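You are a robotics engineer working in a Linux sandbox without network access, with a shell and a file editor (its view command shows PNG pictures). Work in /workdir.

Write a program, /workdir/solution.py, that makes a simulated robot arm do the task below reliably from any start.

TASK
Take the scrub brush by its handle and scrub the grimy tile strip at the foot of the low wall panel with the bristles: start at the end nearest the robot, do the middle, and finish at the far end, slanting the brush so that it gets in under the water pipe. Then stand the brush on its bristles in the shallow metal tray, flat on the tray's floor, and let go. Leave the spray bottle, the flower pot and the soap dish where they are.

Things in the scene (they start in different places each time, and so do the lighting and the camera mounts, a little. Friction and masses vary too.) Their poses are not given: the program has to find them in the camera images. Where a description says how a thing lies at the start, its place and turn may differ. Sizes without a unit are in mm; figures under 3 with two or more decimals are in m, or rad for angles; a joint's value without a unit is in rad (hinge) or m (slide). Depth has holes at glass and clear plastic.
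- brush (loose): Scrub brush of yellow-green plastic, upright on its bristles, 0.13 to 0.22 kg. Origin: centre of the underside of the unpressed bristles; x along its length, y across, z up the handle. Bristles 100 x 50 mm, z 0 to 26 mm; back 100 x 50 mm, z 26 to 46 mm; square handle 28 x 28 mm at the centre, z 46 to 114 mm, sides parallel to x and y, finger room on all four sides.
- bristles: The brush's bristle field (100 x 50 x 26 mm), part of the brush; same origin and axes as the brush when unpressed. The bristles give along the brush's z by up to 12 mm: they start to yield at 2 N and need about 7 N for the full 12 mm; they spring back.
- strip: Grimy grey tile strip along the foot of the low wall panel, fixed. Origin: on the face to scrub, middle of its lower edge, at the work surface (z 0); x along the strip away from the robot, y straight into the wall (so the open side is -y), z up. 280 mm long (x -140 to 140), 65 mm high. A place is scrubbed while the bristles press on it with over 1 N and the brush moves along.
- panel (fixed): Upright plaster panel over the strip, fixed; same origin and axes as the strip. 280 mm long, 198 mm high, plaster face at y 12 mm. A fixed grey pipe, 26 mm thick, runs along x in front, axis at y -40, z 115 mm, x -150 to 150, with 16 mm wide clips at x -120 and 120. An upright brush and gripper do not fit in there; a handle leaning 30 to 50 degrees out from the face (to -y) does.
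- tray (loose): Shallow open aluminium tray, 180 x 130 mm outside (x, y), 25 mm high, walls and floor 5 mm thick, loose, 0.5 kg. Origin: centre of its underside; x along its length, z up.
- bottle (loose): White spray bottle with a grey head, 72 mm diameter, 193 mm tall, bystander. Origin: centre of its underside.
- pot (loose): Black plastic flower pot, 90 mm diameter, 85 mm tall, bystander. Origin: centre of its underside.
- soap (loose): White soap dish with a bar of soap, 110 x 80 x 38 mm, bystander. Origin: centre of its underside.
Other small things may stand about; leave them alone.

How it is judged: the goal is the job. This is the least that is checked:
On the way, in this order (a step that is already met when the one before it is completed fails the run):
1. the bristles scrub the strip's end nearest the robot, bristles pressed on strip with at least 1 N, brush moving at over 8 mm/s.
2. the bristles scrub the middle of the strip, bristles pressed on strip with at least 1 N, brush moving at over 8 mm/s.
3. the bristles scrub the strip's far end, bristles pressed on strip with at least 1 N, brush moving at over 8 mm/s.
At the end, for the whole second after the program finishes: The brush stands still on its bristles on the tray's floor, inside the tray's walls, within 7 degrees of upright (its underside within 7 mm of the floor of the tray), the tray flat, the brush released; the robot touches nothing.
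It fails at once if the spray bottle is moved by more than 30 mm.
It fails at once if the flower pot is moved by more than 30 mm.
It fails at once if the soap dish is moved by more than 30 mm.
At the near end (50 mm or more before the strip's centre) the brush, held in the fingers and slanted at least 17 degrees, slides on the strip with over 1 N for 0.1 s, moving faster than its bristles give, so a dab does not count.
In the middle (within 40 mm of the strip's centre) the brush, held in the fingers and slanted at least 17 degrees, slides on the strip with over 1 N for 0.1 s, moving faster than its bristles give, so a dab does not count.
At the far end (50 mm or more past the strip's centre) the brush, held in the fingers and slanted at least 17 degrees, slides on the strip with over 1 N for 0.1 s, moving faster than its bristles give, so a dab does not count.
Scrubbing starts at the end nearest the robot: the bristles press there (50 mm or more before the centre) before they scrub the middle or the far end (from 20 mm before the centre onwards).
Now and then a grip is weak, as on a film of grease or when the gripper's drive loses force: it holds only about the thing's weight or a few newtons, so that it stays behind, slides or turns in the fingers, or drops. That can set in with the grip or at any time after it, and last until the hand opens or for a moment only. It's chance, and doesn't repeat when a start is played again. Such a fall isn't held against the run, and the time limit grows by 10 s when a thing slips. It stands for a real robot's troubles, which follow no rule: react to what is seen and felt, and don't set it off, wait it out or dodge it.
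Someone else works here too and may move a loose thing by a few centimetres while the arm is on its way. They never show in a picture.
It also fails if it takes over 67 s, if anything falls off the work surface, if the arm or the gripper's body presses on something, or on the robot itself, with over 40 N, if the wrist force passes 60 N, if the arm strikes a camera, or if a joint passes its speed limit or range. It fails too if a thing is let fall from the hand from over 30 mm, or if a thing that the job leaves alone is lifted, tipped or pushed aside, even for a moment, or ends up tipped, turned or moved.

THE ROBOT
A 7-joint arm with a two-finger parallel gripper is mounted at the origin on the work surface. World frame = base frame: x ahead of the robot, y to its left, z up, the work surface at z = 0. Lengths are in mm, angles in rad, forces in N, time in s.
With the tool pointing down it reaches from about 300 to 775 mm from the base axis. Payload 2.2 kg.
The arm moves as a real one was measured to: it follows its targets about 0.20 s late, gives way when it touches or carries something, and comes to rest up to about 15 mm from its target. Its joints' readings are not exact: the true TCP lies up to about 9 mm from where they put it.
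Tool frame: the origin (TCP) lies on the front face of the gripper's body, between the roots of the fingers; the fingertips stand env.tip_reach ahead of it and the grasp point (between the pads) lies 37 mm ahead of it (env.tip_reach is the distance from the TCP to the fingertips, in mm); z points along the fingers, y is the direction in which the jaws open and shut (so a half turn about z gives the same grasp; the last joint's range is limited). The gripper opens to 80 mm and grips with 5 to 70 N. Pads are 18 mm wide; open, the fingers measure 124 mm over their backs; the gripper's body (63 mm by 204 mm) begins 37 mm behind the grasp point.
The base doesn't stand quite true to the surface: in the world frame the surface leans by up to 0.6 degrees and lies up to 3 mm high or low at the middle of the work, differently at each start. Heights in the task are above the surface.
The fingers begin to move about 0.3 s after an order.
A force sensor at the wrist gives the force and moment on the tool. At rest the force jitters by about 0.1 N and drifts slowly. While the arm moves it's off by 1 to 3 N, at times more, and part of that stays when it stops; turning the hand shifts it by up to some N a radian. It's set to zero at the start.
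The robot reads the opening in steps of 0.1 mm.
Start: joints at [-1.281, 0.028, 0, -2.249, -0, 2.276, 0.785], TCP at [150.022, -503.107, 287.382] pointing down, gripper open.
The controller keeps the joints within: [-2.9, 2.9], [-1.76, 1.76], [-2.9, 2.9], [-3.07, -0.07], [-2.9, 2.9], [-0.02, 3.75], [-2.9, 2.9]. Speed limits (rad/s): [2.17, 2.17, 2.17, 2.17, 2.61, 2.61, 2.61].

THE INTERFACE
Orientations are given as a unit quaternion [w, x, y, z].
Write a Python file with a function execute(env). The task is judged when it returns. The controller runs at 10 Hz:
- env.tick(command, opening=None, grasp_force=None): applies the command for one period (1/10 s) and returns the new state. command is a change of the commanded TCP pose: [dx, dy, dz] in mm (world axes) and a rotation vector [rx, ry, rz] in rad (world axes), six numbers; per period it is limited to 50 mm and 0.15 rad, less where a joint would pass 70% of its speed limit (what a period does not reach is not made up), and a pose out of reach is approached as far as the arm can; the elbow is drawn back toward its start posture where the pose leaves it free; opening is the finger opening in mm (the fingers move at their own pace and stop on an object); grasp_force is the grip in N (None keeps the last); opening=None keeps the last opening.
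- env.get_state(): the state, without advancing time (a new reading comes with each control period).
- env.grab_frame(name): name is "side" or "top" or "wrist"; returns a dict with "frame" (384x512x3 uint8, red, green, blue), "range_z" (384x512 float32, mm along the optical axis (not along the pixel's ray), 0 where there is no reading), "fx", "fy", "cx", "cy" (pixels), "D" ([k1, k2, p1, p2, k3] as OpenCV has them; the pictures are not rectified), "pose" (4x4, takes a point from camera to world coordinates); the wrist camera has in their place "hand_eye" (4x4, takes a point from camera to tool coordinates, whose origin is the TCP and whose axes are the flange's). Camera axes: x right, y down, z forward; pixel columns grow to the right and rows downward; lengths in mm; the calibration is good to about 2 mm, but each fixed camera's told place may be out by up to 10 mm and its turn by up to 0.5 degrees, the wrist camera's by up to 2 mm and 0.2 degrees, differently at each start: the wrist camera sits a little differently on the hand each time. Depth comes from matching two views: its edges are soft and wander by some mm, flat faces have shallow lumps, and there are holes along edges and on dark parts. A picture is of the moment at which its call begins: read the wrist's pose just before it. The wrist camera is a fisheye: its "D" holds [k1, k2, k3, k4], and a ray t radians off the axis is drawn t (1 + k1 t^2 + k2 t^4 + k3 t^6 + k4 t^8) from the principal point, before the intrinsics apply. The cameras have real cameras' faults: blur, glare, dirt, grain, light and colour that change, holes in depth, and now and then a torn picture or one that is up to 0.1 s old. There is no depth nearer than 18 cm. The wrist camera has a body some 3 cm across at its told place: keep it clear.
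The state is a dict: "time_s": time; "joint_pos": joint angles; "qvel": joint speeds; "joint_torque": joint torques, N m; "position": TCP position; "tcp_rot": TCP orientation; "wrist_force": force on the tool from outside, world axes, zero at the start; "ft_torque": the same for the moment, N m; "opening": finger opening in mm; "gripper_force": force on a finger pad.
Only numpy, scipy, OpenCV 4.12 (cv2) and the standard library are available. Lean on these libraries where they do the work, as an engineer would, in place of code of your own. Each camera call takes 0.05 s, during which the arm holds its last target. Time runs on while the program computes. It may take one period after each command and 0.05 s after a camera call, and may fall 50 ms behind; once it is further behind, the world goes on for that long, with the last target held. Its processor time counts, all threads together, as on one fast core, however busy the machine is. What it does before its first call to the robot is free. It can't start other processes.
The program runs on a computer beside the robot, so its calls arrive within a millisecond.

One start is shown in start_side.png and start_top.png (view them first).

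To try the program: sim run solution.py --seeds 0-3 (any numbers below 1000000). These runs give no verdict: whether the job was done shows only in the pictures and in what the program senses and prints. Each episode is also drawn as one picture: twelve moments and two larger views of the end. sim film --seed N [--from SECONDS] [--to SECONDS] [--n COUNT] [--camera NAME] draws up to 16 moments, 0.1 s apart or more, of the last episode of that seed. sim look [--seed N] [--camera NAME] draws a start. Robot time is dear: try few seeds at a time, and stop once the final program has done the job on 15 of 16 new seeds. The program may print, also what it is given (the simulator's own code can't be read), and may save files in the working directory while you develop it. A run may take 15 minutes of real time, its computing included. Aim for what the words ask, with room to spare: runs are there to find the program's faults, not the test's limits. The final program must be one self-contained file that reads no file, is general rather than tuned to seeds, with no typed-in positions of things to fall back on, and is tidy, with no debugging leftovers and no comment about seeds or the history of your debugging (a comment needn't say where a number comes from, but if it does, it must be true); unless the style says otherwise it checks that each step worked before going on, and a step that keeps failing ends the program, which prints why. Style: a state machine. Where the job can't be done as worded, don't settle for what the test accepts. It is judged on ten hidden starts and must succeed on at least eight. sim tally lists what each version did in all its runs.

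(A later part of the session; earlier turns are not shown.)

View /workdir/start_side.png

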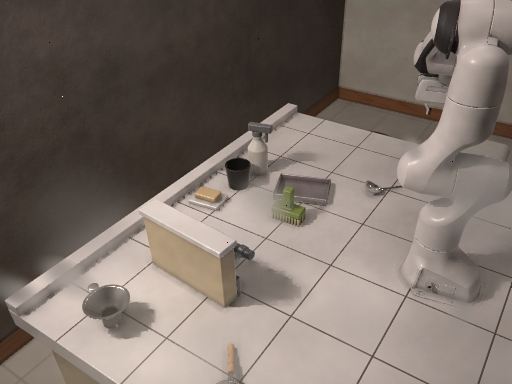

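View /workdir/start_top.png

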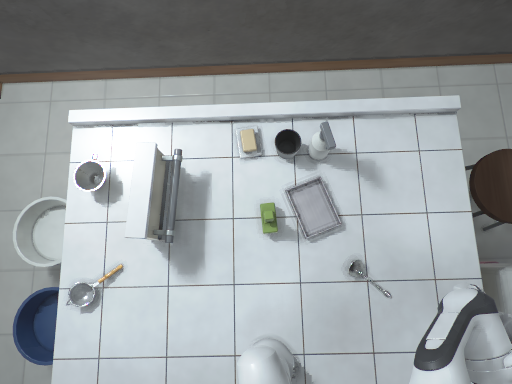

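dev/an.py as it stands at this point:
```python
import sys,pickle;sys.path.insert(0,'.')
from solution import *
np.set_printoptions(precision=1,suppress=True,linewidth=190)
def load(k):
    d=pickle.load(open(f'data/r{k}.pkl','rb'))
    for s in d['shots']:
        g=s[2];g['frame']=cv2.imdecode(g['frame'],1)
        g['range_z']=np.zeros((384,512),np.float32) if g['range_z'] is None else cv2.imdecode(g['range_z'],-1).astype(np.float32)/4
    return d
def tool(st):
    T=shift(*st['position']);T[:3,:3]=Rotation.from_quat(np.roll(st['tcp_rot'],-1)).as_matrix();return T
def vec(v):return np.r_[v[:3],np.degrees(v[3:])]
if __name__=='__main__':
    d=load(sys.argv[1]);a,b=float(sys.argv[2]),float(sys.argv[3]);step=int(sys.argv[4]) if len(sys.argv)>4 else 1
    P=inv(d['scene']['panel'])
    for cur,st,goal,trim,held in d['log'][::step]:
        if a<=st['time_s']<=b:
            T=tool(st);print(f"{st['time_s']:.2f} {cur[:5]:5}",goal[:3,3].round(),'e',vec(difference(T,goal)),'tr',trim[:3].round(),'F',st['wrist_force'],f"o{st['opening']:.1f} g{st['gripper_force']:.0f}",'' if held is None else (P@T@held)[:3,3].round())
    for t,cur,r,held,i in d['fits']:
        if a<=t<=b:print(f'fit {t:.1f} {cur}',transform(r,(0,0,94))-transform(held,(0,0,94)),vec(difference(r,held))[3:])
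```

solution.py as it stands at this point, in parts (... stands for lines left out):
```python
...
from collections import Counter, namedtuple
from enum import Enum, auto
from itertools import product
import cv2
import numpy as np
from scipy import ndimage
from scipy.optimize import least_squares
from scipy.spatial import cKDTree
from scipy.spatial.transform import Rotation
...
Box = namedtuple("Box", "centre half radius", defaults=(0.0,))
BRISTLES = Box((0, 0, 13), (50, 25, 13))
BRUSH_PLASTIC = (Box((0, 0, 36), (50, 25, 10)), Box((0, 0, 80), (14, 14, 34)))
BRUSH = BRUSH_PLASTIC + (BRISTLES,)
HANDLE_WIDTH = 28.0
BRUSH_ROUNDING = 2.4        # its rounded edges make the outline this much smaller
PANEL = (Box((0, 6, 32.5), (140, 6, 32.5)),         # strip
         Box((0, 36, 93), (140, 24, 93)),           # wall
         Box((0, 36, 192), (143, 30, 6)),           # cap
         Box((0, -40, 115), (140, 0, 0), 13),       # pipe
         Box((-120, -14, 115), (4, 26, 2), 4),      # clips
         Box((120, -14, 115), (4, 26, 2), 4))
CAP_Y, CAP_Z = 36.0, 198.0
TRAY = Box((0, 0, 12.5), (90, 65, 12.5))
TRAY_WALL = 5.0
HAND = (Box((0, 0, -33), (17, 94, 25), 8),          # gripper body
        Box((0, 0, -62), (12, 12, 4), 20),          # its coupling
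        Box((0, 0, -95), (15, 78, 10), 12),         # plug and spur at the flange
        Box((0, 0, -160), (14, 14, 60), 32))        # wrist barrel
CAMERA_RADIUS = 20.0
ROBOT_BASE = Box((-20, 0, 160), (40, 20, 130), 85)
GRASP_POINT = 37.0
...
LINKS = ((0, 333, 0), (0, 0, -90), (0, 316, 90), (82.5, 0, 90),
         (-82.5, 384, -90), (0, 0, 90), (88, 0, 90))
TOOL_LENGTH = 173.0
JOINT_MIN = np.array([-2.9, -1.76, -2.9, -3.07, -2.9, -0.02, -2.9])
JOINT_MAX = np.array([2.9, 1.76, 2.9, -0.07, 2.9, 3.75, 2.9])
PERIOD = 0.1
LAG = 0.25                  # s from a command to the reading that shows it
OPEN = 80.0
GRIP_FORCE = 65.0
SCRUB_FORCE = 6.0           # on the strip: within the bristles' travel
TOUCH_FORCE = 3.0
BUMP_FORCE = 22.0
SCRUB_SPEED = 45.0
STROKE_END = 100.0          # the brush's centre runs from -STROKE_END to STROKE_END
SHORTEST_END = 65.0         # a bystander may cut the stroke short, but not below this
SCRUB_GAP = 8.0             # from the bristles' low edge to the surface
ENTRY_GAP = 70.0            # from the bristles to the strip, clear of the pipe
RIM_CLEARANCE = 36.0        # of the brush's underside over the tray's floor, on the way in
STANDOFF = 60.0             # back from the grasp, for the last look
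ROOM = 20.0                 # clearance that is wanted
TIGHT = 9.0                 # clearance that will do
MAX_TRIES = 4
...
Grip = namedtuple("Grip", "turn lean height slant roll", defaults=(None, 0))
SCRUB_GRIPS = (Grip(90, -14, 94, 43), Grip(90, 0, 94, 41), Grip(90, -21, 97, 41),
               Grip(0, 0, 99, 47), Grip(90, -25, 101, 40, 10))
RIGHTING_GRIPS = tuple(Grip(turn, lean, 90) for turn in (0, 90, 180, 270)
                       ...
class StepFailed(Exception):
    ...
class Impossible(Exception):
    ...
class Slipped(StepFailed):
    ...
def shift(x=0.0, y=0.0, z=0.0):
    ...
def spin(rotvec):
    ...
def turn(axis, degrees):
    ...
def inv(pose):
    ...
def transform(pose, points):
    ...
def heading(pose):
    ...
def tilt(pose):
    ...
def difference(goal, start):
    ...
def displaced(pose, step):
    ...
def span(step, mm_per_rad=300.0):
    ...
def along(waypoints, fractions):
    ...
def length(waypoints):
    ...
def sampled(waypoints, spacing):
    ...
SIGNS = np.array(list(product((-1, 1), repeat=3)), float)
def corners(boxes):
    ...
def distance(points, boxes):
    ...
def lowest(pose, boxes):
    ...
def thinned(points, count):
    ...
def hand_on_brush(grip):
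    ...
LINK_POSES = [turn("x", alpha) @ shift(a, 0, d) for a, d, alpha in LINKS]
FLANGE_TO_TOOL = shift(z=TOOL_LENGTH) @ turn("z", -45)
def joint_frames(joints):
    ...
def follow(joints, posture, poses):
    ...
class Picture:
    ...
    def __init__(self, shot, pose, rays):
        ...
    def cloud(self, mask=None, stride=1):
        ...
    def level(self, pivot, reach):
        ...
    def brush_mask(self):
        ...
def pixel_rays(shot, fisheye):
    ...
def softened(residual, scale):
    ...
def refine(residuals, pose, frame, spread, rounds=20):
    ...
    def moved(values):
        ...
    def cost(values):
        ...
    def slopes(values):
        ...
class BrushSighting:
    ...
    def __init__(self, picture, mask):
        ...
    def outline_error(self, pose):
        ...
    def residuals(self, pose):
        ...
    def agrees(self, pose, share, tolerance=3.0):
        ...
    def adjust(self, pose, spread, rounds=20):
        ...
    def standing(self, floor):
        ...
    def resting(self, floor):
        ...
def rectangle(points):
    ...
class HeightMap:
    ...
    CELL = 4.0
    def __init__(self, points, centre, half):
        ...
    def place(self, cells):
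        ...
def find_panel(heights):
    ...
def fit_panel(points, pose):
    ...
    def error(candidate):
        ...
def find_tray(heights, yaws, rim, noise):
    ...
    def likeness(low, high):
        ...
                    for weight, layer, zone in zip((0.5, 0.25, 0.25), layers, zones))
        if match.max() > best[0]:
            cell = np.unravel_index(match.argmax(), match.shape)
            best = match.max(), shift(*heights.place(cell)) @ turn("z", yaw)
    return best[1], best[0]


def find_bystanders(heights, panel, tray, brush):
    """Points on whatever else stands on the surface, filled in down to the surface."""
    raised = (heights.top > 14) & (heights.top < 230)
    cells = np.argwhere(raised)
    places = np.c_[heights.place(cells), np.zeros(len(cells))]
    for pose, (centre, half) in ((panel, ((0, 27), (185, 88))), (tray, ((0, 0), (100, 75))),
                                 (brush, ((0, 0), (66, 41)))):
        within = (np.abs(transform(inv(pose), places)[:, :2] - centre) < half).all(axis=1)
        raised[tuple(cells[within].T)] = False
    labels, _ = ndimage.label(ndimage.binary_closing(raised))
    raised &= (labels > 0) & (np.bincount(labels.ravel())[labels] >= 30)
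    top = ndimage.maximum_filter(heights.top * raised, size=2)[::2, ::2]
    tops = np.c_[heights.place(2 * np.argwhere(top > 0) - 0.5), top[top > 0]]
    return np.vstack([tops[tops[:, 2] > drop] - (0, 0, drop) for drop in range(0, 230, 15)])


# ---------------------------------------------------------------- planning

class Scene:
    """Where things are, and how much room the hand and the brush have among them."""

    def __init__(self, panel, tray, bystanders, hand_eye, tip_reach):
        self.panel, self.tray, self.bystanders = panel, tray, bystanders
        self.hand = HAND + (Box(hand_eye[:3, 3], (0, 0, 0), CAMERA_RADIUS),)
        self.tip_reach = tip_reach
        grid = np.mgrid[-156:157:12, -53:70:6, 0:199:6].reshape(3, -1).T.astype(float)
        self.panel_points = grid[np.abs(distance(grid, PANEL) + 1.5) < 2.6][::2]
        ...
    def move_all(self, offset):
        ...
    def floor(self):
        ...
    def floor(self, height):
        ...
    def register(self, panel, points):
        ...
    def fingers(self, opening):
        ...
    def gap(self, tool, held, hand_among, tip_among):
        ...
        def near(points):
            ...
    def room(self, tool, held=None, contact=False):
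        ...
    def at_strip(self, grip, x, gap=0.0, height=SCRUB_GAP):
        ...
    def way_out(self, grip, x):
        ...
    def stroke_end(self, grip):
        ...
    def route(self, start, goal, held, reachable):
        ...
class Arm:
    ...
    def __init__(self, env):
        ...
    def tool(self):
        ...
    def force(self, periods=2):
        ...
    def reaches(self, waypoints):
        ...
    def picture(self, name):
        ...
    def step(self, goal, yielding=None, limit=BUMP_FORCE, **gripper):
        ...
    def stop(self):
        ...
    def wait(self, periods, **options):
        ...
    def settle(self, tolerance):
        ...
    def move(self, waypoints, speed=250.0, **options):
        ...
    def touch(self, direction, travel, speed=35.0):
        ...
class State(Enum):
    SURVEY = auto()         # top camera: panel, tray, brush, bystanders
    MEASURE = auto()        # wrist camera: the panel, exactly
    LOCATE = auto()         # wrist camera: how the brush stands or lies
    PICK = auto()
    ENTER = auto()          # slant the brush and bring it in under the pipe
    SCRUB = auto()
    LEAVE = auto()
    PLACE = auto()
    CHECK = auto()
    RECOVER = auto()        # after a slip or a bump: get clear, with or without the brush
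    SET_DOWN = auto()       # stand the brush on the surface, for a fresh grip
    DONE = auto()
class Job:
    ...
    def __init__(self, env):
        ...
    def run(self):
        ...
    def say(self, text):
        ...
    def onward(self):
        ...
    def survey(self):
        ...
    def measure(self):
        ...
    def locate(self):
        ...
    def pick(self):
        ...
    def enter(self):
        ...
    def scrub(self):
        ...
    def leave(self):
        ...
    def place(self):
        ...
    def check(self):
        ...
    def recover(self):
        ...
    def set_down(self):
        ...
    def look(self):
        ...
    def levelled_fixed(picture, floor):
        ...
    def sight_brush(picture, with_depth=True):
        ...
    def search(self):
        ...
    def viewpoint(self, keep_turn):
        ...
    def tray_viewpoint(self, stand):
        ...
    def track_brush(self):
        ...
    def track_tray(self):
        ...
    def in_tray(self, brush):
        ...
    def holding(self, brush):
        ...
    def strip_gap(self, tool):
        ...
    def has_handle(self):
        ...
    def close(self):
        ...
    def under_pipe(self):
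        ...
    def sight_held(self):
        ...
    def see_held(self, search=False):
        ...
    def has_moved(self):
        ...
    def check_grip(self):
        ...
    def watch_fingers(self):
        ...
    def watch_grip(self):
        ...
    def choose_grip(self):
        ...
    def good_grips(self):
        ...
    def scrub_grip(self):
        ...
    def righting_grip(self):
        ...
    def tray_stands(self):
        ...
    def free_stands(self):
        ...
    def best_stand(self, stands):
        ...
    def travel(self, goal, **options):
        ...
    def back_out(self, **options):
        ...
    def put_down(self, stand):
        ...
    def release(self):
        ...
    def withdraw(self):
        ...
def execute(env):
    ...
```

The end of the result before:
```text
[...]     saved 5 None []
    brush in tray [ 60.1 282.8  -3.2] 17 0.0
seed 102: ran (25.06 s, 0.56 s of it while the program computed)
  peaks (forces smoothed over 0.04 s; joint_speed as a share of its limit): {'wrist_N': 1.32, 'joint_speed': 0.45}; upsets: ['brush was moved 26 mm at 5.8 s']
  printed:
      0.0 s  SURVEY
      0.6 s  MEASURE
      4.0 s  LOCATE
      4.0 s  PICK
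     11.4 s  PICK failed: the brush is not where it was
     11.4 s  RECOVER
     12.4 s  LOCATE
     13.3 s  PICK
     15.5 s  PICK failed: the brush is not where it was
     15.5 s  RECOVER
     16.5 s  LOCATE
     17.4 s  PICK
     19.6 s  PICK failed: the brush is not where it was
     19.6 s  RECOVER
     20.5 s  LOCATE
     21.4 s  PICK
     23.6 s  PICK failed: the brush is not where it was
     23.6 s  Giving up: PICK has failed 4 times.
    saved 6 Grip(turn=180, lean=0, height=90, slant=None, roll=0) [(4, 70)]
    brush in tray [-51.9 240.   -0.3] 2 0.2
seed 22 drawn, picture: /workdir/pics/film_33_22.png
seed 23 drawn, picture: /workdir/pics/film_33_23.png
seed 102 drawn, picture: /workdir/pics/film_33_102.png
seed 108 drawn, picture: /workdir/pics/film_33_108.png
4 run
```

```bash
cd /workdir; python3 dev/an.py 8 9 14 100 | grep fit; cat > dev/show.py <<'E'
import sys;sys.path.insert(0,'dev')
from an import *
def draw(d,i,pose=None):
    n,st,g,cur,held,seen,brush=d['shots'][i];T=tool(st)
    im=(255*(g['frame'][...,::-1]/255)**.7).astype(np.uint8).copy();m=Picture(g,None,None).brush_mask()
    if m is not None:cv2.drawContours(im,cv2.findContours(m.astype(np.uint8),1,1)[0],-1,(0,0,255),1)
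    B=pose if pose is not None else seen if held is not None else None if brush is None else inv(T)@brush
    if B is not None and n=='wrist':
        K=np.array([[g['fx'],0,g['cx']],[0,g['fy'],g['cy']],[0,0,1]])
        for box in BRUSH_PLASTIC:
            q=cv2.fisheye.projectPoints(transform(inv(g['hand_eye'])@B,corners([box]))[:,None],np.zeros(3),np.zeros(3),K,np.array(g['D']))[0][:,0].round().clip(-999,999).astype(int)
            for a in range(8):
                for b in(1,2,4):
                    if a&b==0:cv2.line(im,tuple(q[a]),tuple(q[a|b]),(255,120,0),1)
    cv2.putText(im,f"{st['time_s']:.1f} {cur} {n}",(5,20),0,.6,(0,255,255),2);return im
def sheet(ims):
    while len(ims)%4:ims.append(ims[0]*0)
    cv2.imwrite('m.png',np.vstack([np.hstack(ims[i:i+4]) for i in range(0,len(ims),4)]))
if __name__=='__main__':
    ims=[]
    for a in sys.argv[1:]:
        k,t0,t1,n=a.split(':');d=load(k);I=[i for i,s in enumerate(d['shots']) if float(t0)<=s[1]['time_s']<=float(t1)]
        F={f[4]:f[2] for f in d['fits']}
        ims+=[draw(d,I[int(j)],F.get(I[int(j)])) for j in np.unique(np.linspace(0,len(I)-1,int(n)).round())]
    sheet(ims)
E
python3 dev/show.py 8:9.5:13.2:8 6:3.9:16:8
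python3 dev/an.py 6 4 12 5 | cut -c1-120
cat > dev/t108.py <<'E'
import sys;sys.path.insert(0,'dev')
from an import *
for k in (5,6):
    d=load(k);s=d['scene'];sc=Scene(s['panel'],s['tray'],s['bystanders'],[x for x in d['shots'] if x[0]=='wrist'][0][2]['hand_eye'],46.2);print(s['panel'][:3,3])
    g=SCRUB_GRIPS[4];h=hand_on_brush(g)
    for x in(0,30,50,65,80):
        T=sc.at_strip(g,x,12)@h;P=transform(inv(T),sc.bystanders);dd=np.array([distance(P,[b]) for b in sc.hand]);a,b=np.unravel_index(dd.argmin(),dd.shape)
        print(x,[round(sc.gap(sc.at_strip(g,x-bk,o)@h,inv(h),sc.bystanders,sc.bystanders)) for bk,o in((0,-2),(8,12))],'part',a,transform(inv(sc.panel),sc.bystanders[b]),b,len(P))
E
python3 dev/t108.py
```

View /workdir/m.png

```text
fit 10.1 pick [-0.5  1.5  0.9] [-1.3 -0.6  0.3]
fit 10.6 pick [-1.   1.4  1.2] [-1.2 -0.4  0. ]
fit 11.2 enter [-1.4  1.4  1.3] [-1.2 -0.7 -0.1]
fit 11.7 enter [-1.3  1.1  1.4] [-1.1  0.1 -0.2]
fit 12.3 enter [1.1 1.5 1.9] [-0.6 -2.9 -0.4]
fit 12.8 enter [-4.4  1.2  1.9] [-0.8 -9.8 -0.4]
fit 12.9 enter [-4.5  1.2  1.9] [-0.9 -9.8 -0.4]
fit 13.1 recover [-4.9  1.2  2.2] [-0.8 -9.5 -1.1]
4.46 pick  [535.  21. 334.] e [ 3.3  1.1 -0.1  0.   0.3 -1. ] tr [5. 0. 3.] F [ 0.3 -0.4 -0. ] o80.5 g0 
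4.96 pick  [540.  20. 323.] e [-1.1  1.5  6.8 -0.3  0.7 -4.7] tr [ 3. -0.  3.] F [ 0.9  0.3 -0.1] o80.0 g0 
5.46 pick  [548.  20. 302.] e [-3.5  0.6  8.4 -0.3  0.9 -7. ] tr [ 3. -0.  2.] F [-0.1  0.3  0.7] o80.0 g0 
5.96 pick  [560.  18. 275.] e [-5.4  0.4  8.6 -0.2  0.6 -8.7] tr [ 4. -0.  2.] F [0.5 0.1 0.2] o80.0 g0 
6.46 pick  [572.  17. 245.] e [-7.1  1.   9.  -0.2  0.4 -9.3] tr [ 4. -1.  2.] F [ 0.3 -1.1 -0.6] o80.0 g0 
6.96 pick  [583.  16. 217.] e [-6.1  2.   8.3 -0.3  0.4 -8.7] tr [ 5. -1.  2.] F [-0.2 -0.   0.2] o80.0 g0 
7.46 pick  [592.  15. 196.] e [-4.4  0.9  6.5 -0.4  0.4 -7. ] tr [ 6. -1.  2.] F [ 0.4  0.5 -0.8] o80.0 g0 
7.96 pick  [596.  15. 185.] e [-2.1  1.4  3.8 -0.   0.4 -4.1] tr [ 7. -2.  1.] F [ 0.4  0.5 -0. ] o80.0 g0 
8.51 pick  [596.  15. 184.] e [ 0.2 -2.7  0.6 -0.2 -0.  -0.4] tr [ 8. -2. -1.] F [-0.  -0.2  0. ] o80.0 g0 
9.01 pick  [570.  26. 184.] e [14.4 -0.4 -8.2 -0.5  0.2  0.7] tr [ 4. -2.  2.] F [-0.1  0.2 -0.5] o80.0 g0 
9.51 pick  [570.  26. 184.] e [ 1.6 -2.1  0.9 -0.5 -0.   0. ] tr [-8. -0.  8.] F [ 0.3 -0.5  0.1] o80.0 g0 
10.06 pick  [570.  26. 175.] e [-4.5 -0.1  9.3 -0.1 -0.2 -0. ] tr [-7.  1.  6.] F [0.1 0.6 0.1] o80.0 g0 
10.56 pick  [572.  26. 126.] e [-9.7 -0.7 14.3  0.  -0.2  0.5] tr [-2.  1.  4.] F [ 0.2  0.2 -0.2] o80.0 g0 
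11.06 pick  [572.  26. 124.] e [-1.9 -0.1  3.8  0.1 -0.4  0.2] tr [8. 2. 0.] F [0.3 0.6 0.5] o80.0 g0 
11.71 recov [574.  26. 127.] e [ 1.9  0.3 -2.9  0.  -0.1 -0.1] tr [ 8.  2. -1.] F [-0.1  0.   0. ] o80.0 g0 
[643.5 207.9   2.5]
0 [18, 4] part 0 [  60.3 -144.7  192.1] 185 5484
30 [16, 3] part 0 [  60.3 -144.7  192.1] 185 5484
50 [14, 2] part 0 [  60.3 -144.7  192.1] 185 5484
65 [9, 0] part 1 [  52.3 -145.1  188.7] 161 5484
80 [7, -5] part 1 [  60.3 -144.7  192.1] 185 5484
[612.8 192.8  -2.8]
0 [40, 39] part 0 [  88.6 -169.3  189.9] 156 5550
30 [31, 23] part 0 [ 111.7 -152.   177.7] 229 5550
50 [27, 15] part 0 [ 119.7 -151.5  183.1] 255 5550
65 [22, 12] part 0 [ 143.2 -142.2  170. ] 322 5550
80 [21, 8] part 0 [ 143.2 -142.2  170. ] 322 5550
```

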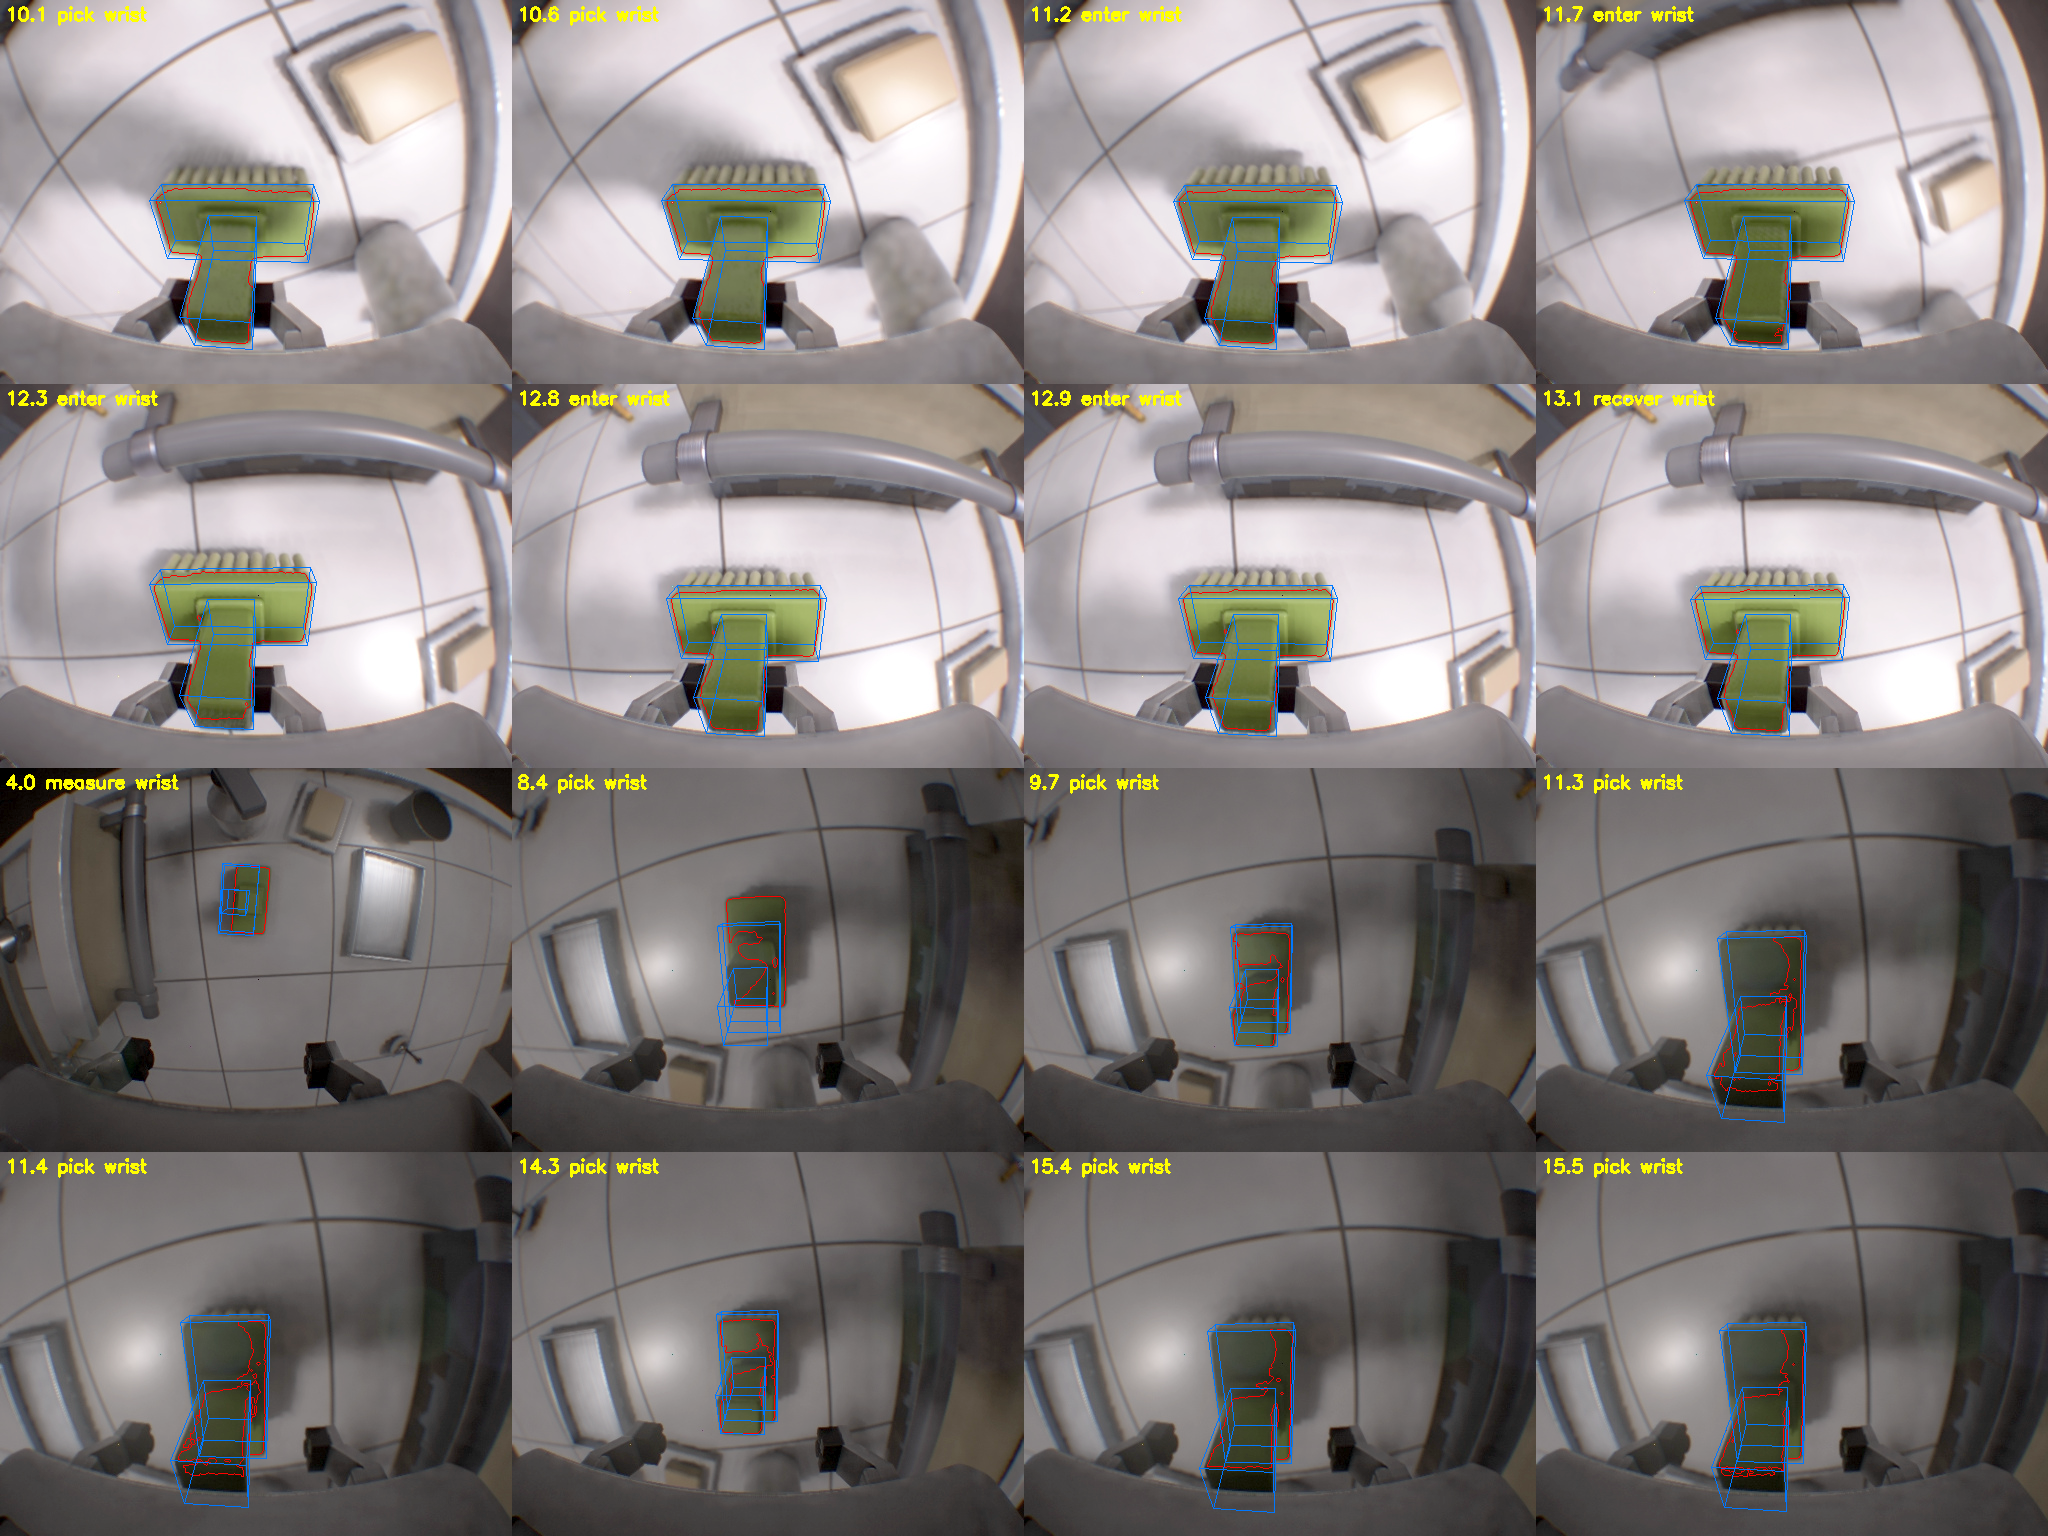

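```bash
cd /workdir; python3 dev/an.py 8 11.9 13.2 1 | grep -v fit| cut -c1-160
cat > dev/mask.py <<'E'
import sys,time;sys.path.insert(0,'dev')
from show import *
old=Picture.brush_mask
def new(self,lo=.09,k=9,rel=.5):
    image = cv2.GaussianBlur(self.colour, (0, 0), 1.0).astype(np.float32)
    grey = np.median(image[::8, ::8].reshape(-1, 3), axis=0) + 1
    red, green, blue = (c * np.float32(grey.mean() / g) for c, g in zip(cv2.split(image), grey))
    chroma = green - blue
    strength = chroma / (green + 12) * ((green - red > 0.15 * chroma) & (green - red < 0.9 * chroma))
    patches = cv2.blur(strength,(7,7))
    nearby = cv2.dilate(cv2.blur(strength,(3,3)), np.ones((k, k)))
    mask = cv2.morphologyEx((strength > np.clip(rel*nearby,lo,.33)).astype(np.uint8), cv2.MORPH_OPEN, np.ones((3, 3)))
    count, labels, stats, _ = cv2.connectedComponentsWithStats(mask)
    w=np.bincount(labels.ravel(),(strength**2).ravel())[1:]
    return labels == 1 + w.argmax() if count > 1 and stats[1+w.argmax(),4] >= 80 else None
ims=[]
for k in range(9):
    d=load(k);rays=pixel_rays([s[2] for s in d['shots'] if s[0]=='wrist'][0],True);out={0:[],1:[]};worst=(9,None)
    for i,(n,st,g,cur,held,seen,brush) in enumerate(d['shots']):
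        if n!='wrist' or cur in('survey','scrub','leave','recover'):continue
        T=tool(st);B=T@held if held is not None else brush
        if held is not None and (inv(d['scene']['panel'])@B)[1,3]>-75:continue
        p=Picture(g,T@g['hand_eye'],rays)
        for j,f in enumerate((old,new)):
            m=f(p)
            if m is None:out[j].append((0,0,0));continue
            s=BrushSighting(p,m);s.points=s.points[:0];A=s.adjust(B,(50,50,20,3,3,30),30)[0];e=s.outline_error(A)
            out[j].append((np.mean(abs(e)<3),np.mean(e>4),(A-B)[2,3]))
        if out[1][-1][0]<worst[0]:worst=(out[1][-1][0],i)
    for j in(0,1):o=np.array(out[j]);print(k,'new' if j else 'old','in min/med %.2f %.2f'%(o[:,0].min(),np.median(o[:,0])),'out max %.2f'%o[:,1].max(),'dz',np.percentile(o[:,2],[5,50,95]))
    Picture.brush_mask=new;ims.append(draw(d,worst[1]));Picture.brush_mask=old
Picture.brush_mask=new
for s in(11,152,134):
    f=pickle.load(open(f'data/s{s}.pkl','rb'))['top'][0];ims.append(draw({'shots':[('top',{'position':(0,0,0),'tcp_rot':(1,0,0,0),'time_s':0},f,'',None,None,None)]},0))
sheet(ims)
E
export OMP_NUM_THREADS=1 OPENBLAS_NUM_THREADS=1; python3 dev/mask.py
```

View /workdir/m.png

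```text
11.99 enter [511.  76. 161.] e [12.6 -4.2  5.3 -2.8  2.6 -1.3] tr [-5. -3.  8.] F [-1.3  0.3 -1.5] o27.6 g65 [ -52. -138.   39.]
12.09 enter [500.  84. 153.] e [11.6 -5.1  5.9 -2.9  2.6 -1.3] tr [-4. -4.  8.] F [-1.5  1.3 -2.2] o27.6 g65 [ -66. -125.   36.]
12.19 enter [490.  91. 147.] e [ 9.4 -5.3  5.  -2.8  2.5 -1.1] tr [-4. -4.  9.] F [-2.   0.1 -2.5] o27.6 g65 [ -78. -114.   32.]
12.29 enter [484.  96. 142.] e [ 6.7 -5.4  3.9 -2.5  2.3 -0.9] tr [-3. -5. 10.] F [-0.9  0.5 -1.9] o27.6 g65 [ -89. -105.   29.]
12.44 enter [479.  99. 139.] e [ 2.1 -4.8  1.6 -1.7  1.7 -0.3] tr [-2. -6. 10.] F [-1.1 -0.5 -2.1] o27.6 g65 [-98. -98.  27.]
12.54 enter [478. 100. 138.] e [ 1.6 -5.4  1.5 -1.6  1.4 -0.2] tr [-1. -6. 11.] F [-0.6  0.1 -2.3] o27.6 g65 [-100.  -97.   27.]
12.64 enter [478. 100. 138.] e [ 1.8 -5.5  1.7 -1.5  1.  -0.2] tr [-0. -5. 12.] F [-0.6 -0.3 -2. ] o27.6 g65 [-99. -96.  28.]
12.74 enter [478. 100. 138.] e [ 2.5 -5.8  2.5 -1.4  0.7 -0.2] tr [-1. -4. 11.] F [-0.7  0.  -2. ] o27.6 g65 [-97. -96.  29.]
12.84 enter [478. 100. 138.] e [ 3.  -5.5  3.3 -1.1  0.4 -0.3] tr [-1. -3. 11.] F [-0.9  0.2 -2.1] o27.6 g65 [-96. -96.  30.]
13.04 recov [481.  95. 142.] e [-0.2  1.1  0.   0.4 -0.3  0.1] tr [-1. -3.  8.] F [-1.1  0.7 -2.4] o27.6 g65 [-96. -93.  31.]
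13.14 recov [481.  95. 142.] e [ 0.3  0.5  0.2  0.2 -0.4 -0. ] tr [-1. -3.  8.] F [-1.   0.5 -2.1] o27.6 g65 [-95. -94.  31.]
0 old in min/med 0.82 0.91 out max 0.00 dz [-1.2  5.2  6.5]
0 new in min/med 0.81 0.92 out max 0.01 dz [3.  5.8 7.1]
1 old in min/med 0.84 0.91 out max 0.00 dz [-2.7  5.8  9.4]
1 new in min/med 0.84 0.96 out max 0.01 dz [ 0.4  9.  11.2]
2 old in min/med 0.80 0.88 out max 0.00 dz [-1.2  6.1  7.8]
2 new in min/med 0.87 0.91 out max 0.03 dz [1.4 8.  8.9]
3 old in min/med 0.77 0.91 out max 0.00 dz [-0.4  7.3  8.6]
3 new in min/med 0.89 0.91 out max 0.00 dz [1.3 7.7 9.1]
4 old in min/med 0.72 0.87 out max 0.00 dz [-0.4  6.7  9.7]
4 new in min/med 0.73 0.85 out max 0.02 dz [ 2.   7.  10.1]
5 old in min/med 1.00 1.00 out max 0.00 dz [2.7 2.7 2.7]
5 new in min/med 1.00 1.00 out max 0.00 dz [9.7 9.7 9.7]
6 old in min/med 0.43 0.49 out max 0.00 dz [-7.2 -3.8  2.7]
6 new in min/med 0.67 0.85 out max 0.00 dz [1.8 2.5 6.3]
7 old in min/med 0.86 1.00 out max 0.00 dz [-4.7 -3.   0.7]
7 new in min/med 0.85 1.00 out max 0.00 dz [-4.1 -2.7  5.3]
8 old in min/med 0.82 0.99 out max 0.00 dz [-8.5 -2.5  0.8]
8 new in min/med 0.84 1.00 out max 0.01 dz [-4.4 -0.4  4.7]
```

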